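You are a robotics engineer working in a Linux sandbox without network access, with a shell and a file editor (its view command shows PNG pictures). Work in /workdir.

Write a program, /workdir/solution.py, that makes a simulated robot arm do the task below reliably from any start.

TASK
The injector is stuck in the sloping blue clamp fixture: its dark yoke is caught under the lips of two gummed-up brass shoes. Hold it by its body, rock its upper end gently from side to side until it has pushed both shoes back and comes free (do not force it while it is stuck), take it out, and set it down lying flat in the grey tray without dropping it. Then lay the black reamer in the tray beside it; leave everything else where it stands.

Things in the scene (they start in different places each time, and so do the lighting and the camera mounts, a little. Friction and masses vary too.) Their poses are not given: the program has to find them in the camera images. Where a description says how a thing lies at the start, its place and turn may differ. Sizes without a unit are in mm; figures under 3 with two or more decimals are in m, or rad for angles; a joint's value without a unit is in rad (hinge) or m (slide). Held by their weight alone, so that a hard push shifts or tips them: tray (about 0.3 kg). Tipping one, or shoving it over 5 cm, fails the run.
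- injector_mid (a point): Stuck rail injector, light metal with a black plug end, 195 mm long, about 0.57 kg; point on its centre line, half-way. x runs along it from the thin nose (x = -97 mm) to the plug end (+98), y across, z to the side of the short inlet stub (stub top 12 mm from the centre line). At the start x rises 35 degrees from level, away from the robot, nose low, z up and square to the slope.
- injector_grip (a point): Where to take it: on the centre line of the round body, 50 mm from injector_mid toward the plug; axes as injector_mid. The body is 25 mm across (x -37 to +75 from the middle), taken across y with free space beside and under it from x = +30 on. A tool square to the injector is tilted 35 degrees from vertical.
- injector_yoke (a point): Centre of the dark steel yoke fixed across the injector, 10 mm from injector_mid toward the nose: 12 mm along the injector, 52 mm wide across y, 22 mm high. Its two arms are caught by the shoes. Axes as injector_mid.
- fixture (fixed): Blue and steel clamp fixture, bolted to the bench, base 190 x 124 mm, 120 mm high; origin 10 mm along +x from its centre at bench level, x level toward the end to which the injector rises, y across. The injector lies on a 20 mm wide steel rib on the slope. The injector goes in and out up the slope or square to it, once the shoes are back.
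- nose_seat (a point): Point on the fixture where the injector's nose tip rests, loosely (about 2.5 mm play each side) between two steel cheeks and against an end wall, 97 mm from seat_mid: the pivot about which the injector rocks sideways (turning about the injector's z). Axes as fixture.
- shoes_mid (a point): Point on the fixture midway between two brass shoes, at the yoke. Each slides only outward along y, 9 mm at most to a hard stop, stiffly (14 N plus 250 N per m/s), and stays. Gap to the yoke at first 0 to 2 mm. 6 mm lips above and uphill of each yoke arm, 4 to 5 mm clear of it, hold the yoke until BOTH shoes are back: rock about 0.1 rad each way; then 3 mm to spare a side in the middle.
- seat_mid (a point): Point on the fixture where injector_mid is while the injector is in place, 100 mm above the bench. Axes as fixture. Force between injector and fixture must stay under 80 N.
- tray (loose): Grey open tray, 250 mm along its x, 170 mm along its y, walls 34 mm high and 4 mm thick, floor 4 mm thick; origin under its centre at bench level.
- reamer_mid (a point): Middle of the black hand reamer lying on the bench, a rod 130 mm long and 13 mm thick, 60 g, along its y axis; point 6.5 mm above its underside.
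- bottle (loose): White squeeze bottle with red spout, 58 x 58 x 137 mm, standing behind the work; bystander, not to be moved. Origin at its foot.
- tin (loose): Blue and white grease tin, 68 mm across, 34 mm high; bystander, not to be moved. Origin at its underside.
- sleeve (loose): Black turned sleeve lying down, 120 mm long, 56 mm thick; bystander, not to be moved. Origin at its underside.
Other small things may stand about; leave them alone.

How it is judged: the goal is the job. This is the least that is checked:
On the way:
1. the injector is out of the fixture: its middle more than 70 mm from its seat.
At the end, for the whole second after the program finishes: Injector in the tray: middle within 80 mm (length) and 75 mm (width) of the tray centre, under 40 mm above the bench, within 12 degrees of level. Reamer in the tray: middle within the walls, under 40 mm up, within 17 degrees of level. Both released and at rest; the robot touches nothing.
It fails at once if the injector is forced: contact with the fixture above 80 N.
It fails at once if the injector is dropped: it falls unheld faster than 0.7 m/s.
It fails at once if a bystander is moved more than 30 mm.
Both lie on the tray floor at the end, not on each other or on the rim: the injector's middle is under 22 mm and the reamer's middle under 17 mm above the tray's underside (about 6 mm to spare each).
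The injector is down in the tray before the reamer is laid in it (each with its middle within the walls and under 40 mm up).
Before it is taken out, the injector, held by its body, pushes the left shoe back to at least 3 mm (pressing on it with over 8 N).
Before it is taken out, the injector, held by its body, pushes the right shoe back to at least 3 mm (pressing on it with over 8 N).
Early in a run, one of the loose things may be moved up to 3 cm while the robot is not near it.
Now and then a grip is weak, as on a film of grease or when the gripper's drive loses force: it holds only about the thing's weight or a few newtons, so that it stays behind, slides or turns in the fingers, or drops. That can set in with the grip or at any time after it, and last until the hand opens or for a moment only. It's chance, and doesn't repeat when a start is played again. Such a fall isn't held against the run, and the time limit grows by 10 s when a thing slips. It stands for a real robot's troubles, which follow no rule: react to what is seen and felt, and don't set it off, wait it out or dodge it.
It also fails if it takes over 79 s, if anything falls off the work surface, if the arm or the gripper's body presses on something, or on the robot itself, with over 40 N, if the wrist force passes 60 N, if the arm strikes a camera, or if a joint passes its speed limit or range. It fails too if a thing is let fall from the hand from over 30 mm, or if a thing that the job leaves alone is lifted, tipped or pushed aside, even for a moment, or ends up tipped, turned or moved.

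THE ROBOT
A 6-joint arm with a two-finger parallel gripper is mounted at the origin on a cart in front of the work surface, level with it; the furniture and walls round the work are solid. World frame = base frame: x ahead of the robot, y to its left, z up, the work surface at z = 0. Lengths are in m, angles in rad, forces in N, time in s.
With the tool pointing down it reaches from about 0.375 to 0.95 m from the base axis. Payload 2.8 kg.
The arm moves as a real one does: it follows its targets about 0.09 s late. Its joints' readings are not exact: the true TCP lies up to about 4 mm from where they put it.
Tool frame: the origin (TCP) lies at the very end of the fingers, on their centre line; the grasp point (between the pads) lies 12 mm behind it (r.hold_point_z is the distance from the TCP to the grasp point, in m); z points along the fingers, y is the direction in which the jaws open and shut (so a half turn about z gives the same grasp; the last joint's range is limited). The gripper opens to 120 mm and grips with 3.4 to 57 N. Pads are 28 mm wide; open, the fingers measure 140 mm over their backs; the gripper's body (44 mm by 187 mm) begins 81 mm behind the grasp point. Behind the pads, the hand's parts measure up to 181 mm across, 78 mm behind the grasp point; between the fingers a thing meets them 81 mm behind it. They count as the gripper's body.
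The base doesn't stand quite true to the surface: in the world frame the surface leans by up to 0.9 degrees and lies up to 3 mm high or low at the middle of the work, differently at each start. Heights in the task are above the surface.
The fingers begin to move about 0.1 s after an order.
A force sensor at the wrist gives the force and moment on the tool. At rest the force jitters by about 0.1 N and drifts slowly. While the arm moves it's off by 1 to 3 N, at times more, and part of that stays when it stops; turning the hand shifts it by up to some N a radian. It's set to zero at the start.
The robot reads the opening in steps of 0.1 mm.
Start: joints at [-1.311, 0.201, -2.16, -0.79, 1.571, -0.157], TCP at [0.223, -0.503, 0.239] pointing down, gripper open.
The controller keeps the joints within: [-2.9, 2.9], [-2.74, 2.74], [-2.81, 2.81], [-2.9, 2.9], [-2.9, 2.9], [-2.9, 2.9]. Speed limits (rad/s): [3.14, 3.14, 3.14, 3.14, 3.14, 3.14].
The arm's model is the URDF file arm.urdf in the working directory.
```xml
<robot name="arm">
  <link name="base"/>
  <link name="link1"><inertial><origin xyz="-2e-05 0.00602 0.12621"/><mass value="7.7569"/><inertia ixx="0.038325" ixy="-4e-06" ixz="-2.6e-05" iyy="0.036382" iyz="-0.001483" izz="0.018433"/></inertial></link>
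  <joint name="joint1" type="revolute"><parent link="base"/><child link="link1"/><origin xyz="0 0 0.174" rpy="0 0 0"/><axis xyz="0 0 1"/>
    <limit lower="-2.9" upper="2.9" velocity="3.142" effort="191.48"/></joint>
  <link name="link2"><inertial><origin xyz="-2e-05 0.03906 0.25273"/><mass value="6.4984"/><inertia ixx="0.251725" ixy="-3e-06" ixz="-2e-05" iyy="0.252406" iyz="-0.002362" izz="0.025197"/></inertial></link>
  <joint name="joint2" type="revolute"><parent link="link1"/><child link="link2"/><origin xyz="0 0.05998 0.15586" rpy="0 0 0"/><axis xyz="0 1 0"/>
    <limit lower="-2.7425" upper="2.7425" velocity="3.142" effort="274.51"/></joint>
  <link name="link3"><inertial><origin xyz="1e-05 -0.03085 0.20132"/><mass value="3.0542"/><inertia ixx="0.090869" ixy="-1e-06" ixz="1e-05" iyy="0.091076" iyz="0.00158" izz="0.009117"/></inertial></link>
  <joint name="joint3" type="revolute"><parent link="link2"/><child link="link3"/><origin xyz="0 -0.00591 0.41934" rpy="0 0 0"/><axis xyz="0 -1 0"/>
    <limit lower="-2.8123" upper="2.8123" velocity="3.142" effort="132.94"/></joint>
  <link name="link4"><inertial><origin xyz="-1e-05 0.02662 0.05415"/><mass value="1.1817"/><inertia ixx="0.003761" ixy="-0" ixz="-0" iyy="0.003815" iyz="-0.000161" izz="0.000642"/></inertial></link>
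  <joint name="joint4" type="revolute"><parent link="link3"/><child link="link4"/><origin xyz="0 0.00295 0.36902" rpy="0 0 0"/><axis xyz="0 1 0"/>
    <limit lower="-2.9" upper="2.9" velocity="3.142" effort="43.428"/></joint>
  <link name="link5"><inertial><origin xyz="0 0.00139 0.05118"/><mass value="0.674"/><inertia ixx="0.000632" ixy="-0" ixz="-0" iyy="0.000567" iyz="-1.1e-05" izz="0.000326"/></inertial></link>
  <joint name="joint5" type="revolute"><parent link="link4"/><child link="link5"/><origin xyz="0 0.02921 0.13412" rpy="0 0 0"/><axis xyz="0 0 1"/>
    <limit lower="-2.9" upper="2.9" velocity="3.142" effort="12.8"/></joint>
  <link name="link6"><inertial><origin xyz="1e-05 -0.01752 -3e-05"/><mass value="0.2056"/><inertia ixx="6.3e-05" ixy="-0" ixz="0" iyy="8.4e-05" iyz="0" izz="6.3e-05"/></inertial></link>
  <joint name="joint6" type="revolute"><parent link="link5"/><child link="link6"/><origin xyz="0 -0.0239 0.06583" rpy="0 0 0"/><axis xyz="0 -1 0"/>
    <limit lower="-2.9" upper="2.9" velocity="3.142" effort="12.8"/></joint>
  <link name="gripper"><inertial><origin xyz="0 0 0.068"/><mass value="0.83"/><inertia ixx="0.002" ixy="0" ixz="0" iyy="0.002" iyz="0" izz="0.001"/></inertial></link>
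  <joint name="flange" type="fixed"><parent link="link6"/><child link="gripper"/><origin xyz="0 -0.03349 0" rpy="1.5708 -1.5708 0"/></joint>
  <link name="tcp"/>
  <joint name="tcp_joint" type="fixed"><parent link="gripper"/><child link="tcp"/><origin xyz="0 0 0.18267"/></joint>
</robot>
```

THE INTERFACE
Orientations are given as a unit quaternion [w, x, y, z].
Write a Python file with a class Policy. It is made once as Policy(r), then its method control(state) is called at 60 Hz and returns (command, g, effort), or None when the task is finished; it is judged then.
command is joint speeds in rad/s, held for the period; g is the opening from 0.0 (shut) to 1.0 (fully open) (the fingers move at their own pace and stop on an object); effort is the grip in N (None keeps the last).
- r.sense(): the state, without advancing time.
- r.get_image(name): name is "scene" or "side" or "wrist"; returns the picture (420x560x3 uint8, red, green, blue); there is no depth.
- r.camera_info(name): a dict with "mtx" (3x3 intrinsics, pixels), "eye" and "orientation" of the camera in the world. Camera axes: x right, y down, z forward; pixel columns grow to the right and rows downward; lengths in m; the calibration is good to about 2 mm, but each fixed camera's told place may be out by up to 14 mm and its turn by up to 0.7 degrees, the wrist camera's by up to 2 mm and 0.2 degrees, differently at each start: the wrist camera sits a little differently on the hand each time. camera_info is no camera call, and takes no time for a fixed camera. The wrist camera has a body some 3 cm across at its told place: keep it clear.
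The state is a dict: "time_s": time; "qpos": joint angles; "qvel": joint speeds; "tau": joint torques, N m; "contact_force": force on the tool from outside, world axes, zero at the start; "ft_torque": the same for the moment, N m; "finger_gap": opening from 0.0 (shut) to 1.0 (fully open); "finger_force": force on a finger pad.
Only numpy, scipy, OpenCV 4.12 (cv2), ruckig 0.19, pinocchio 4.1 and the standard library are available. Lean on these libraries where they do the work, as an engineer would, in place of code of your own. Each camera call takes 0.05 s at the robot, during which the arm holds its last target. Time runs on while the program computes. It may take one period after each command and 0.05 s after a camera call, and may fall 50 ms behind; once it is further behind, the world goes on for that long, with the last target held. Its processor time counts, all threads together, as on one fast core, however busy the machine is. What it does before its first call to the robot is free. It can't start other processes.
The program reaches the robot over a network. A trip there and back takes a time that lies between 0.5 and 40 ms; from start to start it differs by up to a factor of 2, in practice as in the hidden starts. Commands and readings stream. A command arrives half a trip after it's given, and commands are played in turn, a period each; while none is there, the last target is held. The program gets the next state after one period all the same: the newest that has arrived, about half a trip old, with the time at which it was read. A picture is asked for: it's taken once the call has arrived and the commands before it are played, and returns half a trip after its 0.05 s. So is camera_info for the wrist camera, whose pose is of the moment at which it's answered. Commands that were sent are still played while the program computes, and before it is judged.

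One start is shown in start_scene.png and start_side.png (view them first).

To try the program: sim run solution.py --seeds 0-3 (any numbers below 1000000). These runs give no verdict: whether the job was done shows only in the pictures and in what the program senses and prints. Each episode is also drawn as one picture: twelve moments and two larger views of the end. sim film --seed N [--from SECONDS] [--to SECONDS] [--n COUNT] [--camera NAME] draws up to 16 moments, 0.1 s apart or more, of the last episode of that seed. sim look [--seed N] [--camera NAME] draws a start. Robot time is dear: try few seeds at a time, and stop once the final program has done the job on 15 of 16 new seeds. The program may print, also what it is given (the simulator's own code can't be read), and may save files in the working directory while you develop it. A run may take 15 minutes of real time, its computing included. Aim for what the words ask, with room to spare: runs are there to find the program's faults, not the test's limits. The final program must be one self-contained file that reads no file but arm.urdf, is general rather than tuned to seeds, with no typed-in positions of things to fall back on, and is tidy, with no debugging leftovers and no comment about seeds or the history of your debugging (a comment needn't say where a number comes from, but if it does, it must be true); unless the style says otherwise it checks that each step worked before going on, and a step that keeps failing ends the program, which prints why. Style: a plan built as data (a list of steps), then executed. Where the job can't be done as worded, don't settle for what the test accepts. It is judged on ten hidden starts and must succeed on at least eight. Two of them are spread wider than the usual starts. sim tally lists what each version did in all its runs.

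View /workdir/start_scene.png

View /workdir/start_side.png

```bash
cd /workdir; ls -la; sim --help; nproc; python3 -V; python3 -c "import matplotlib; print('mpl')"
```

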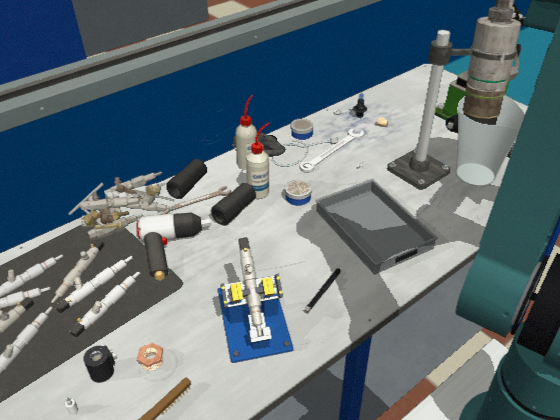

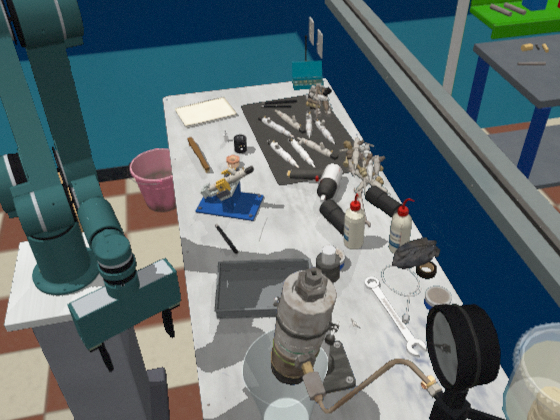

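```text
total 796
drwxr-xr-x  3 agent agent   4096 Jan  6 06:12 .
drwxr-xr-x 23 root  root    4096 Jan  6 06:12 ..
-rw-r--r--  1 agent agent   3051 Jan  1  1970 arm.urdf
drwxr-xr-x  2 agent agent   4096 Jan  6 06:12 pics
-rw-r--r--  1 agent agent 390726 Jan  1  1970 start_scene.png
-rw-r--r--  1 agent agent 404246 Jan  1  1970 start_side.png
usage: sim [-h] {run,look,film,tally} ...

positional arguments:
  {run,look,film,tally}

options:
  -h, --help            show this help message and exit
4
Python 3.13.15
Traceback (most recent call last):
  File "<string>", line 1, in <module>
    import matplotlib; print('mpl')
    ^^^^^^^^^^^^^^^^^
ModuleNotFoundError: No module named 'matplotlib'
```

```bash
cd /workdir; for c in run look film tally; do sim $c --help; done; ls pics; python3 -c "import cv2, pinocchio, ruckig, scipy; print('ok')"; for s in 0 1 2 3 4 5; do sim look --seed $s; done; ls pics
```

```text
usage: sim run [-h] [--seeds SEEDS] [--film] program

positional arguments:
  program

options:
  -h, --help     show this help message and exit
  --seeds SEEDS
  --film
usage: sim look [-h] [--seed SEED] [--camera CAMERA]

options:
  -h, --help       show this help message and exit
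  --seed SEED
  --camera CAMERA
usage: sim film [-h] [--seed SEED] [--from START] [--to STOP] [--n N]
                [--camera CAMERA]

options:
  -h, --help       show this help message and exit
  --seed SEED
  --from START
  --to STOP
  --n N
  --camera CAMERA
usage: sim tally [-h] [program]

positional arguments:
  program

options:
  -h, --help  show this help message and exit
ok
picture: /workdir/pics/look_1.png
picture: /workdir/pics/look_2.png
picture: /workdir/pics/look_3.png
picture: /workdir/pics/look_4.png
picture: /workdir/pics/look_5.png
picture: /workdir/pics/look_6.png
look_1.png
look_2.png
look_3.png
look_4.png
look_5.png
look_6.png
```

```bash
cd /workdir; python3 -c "
import cv2,numpy as np
I=[cv2.imread(f'pics/look_{i}.png') for i in range(1,7)]
print(I[0].shape)
cv2.imwrite('m.png',np.vstack([np.hstack(I[:3]),np.hstack(I[3:])]))"
```

View /workdir/m.png

```text
(420, 560, 3)
```

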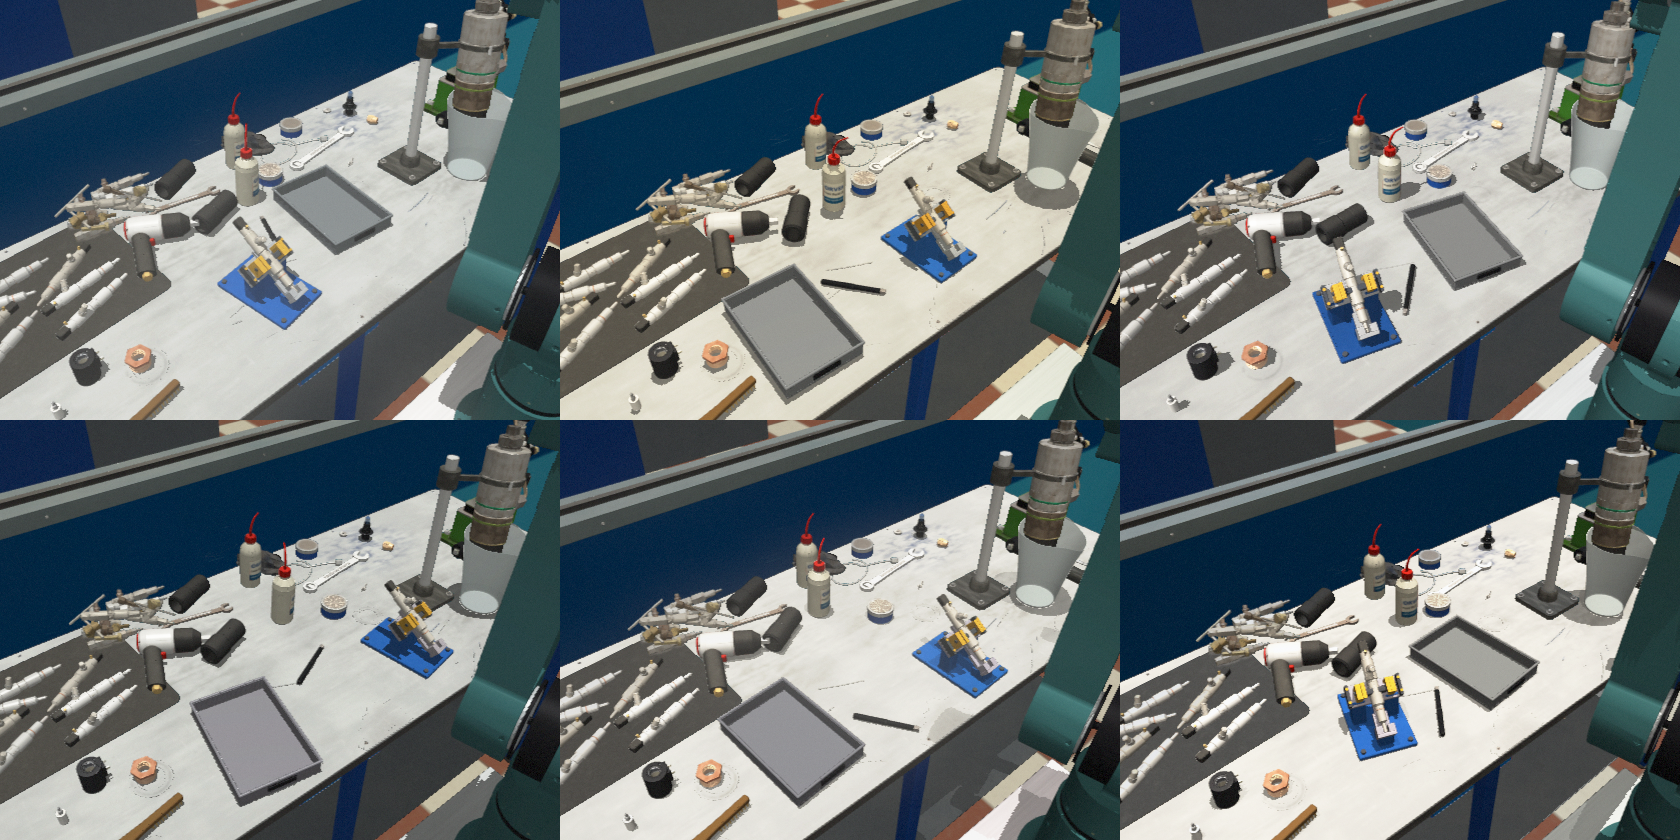

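```bash
cd /workdir; mkdir -p dev data; cat > dev/p0.py <<'E'
import numpy as np, cv2, pickle
class Policy:
    def __init__(s,r):
        s.r=r
    def control(s,st):
        print(st, s.r.hold_point_z, [a for a in dir(s.r) if not a.startswith('_')])
        D={}
        for n in ['scene','side','wrist']:
            D[n]=(s.r.get_image(n),s.r.camera_info(n)); print(n,D[n][1]); print(s.r.sense()['time_s'])
        pickle.dump((D,st),open('data/p0.pkl','wb'))
        cv2.imwrite('w.png',D['wrist'][0][...,::-1])
        return None
E
sim run dev/p0.py --seeds 0; ls . data pics
```

```text
seed 0: ran (1.46 s)
  peaks (forces smoothed over 0.04 s; joint_speed as a share of its limit): {'wrist_N': 1.1, 'joint_speed': 0.01}
  printed:
    {'time_s': 0.0, 'qpos': array([-1.31138461,  0.20566055, -2.16718878, -0.78547827,  1.57080552,
           -0.157432  ]), 'qvel': array([-6.95570260e-05,  1.38316209e-02, -2.46381941e-02,  1.64789290e-02,
           -3.08758057e-03, -3.04449397e-04]), 'tau': array([-1.68906833e-01, -2.27927644e+01,  1.53203250e+01, -3.86156019e+00,
           -1.28349515e-02,  2.33209243e-02]), 'contact_force': array([0., 0., 0.]), 'ft_torque': array([-7.18616723e-05, -1.01111669e-03,  6.11635000e-04]), 'finger_force': 0.0, 'finger_gap': 0.9998667554963356} 0.0115 ['PlanningError', 'camera_info', 'get_image', 'hold_point_z', 'sense']
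    scene {'mtx': array([[558.74454272,   0.        , 279.83065153],
           [  0.        , 558.74454272, 207.4323126 ],
           [  0.        ,   0.        ,   1.        ]]), 'eye': array([-0.12645647,  0.56678748,  0.90929976]), 'orientation': array([ 0.18627361, -0.37424621,  0.82815236, -0.37337057])}
    0.05
    side {'mtx': array([[569.88948667,   0.        , 284.34134379],
           [  0.        , 569.88948667, 208.01318884],
           [  0.        ,   0.        ,   1.        ]]), 'eye': array([ 0.35350796, -1.22939323,  1.13218354]), 'orientation': array([-0.42308124,  0.89816692, -0.11330383,  0.03821889])}
    0.1
    wrist {'mtx': array([[431.63220372,   0.        , 281.81906974],
           [  0.        , 431.63220372, 208.42279613],
           [  0.        ,   0.        ,   1.        ]]), 'eye': array([ 0.23980224, -0.5741398 ,  0.3936406 ]), 'orientation': array([-0.02795905, -0.2047838 ,  0.96861831,  0.13805964])}
    0.1583
1 run
.:
arm.urdf
data
dev
m.png
pics
start_scene.png
start_side.png
w.png

data:
p0.pkl

pics:
look_1.png
look_2.png
look_3.png
look_4.png
look_5.png
look_6.png
```

View /workdir/w.png

```bash
cd /workdir; cat > dev/a.py <<'E'
import numpy as np, cv2, pickle, pinocchio as pin
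from scipy.spatial.transform import Rotation as Ro
np.set_printoptions(precision=4,suppress=True)
D,st=pickle.load(open('data/p0.pkl','rb'))
m=pin.buildModelFromUrdf('arm.urdf');d=m.createData();f=m.getFrameId('tcp')
pin.framesForwardKinematics(m,d,st['qpos']);T=d.oMf[f];print(T)
ci=D['wrist'][1];R=Ro.from_quat(ci['orientation'],scalar_first=True).as_matrix()
print(T.rotation.T@R,T.rotation.T@(ci['eye']-T.translation))
out=[]
for n in ['scene','side']:
    im,ci=D[n];R=Ro.from_quat(ci['orientation'],scalar_first=True).as_matrix()
    K=ci['mtx'];P=K@np.c_[R.T,-R.T@ci['eye']]
    s=0.0015
    A=np.array([[0,-s,1.1],[-s,0,0.7],[0,0,0],[0,0,1]])
    o=cv2.warpPerspective(im,P@A,(1000,600),flags=cv2.WARP_INVERSE_MAP|cv2.INTER_CUBIC)
    for x in np.arange(0.3,1.11,.1): cv2.line(o,(0,int((1.1-x)/s)),(1000,int((1.1-x)/s)),(255,0,0));cv2.putText(o,'%.1f'%x,(0,int((1.1-x)/s)),0,.5,(255,255,0))
    for y in np.arange(-.7,.71,.1): cv2.line(o,(int((.7-y)/s),0),(int((.7-y)/s),600),(255,0,0));cv2.putText(o,'%.1f'%y,(int((.7-y)/s),20),0,.5,(255,255,0))
    out.append(o)
cv2.imwrite('m.png',np.vstack(out)[...,::-1])
E
python3 dev/a.py
```

View /workdir/m.png

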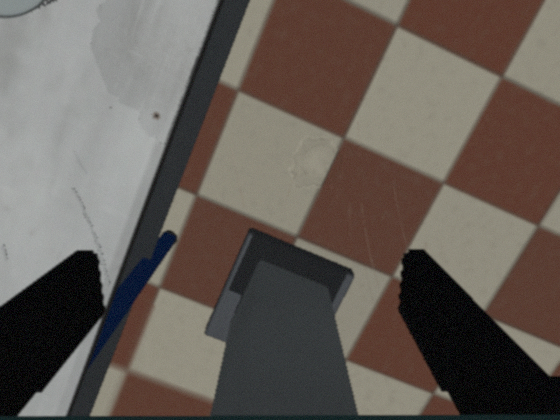

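```text
  R =
   0.404838   -0.914378 -0.00423917
  -0.914242   -0.404852   0.0160233
 -0.0163676  -0.0026112   -0.999863
  p =  0.221385 -0.498008  0.231776

[[-0.0005 -0.9648 -0.2631]
 [ 1.     -0.0005  0.0001]
 [-0.0002 -0.2631  0.9648]] [ 0.0744  0.0136 -0.1631]
```

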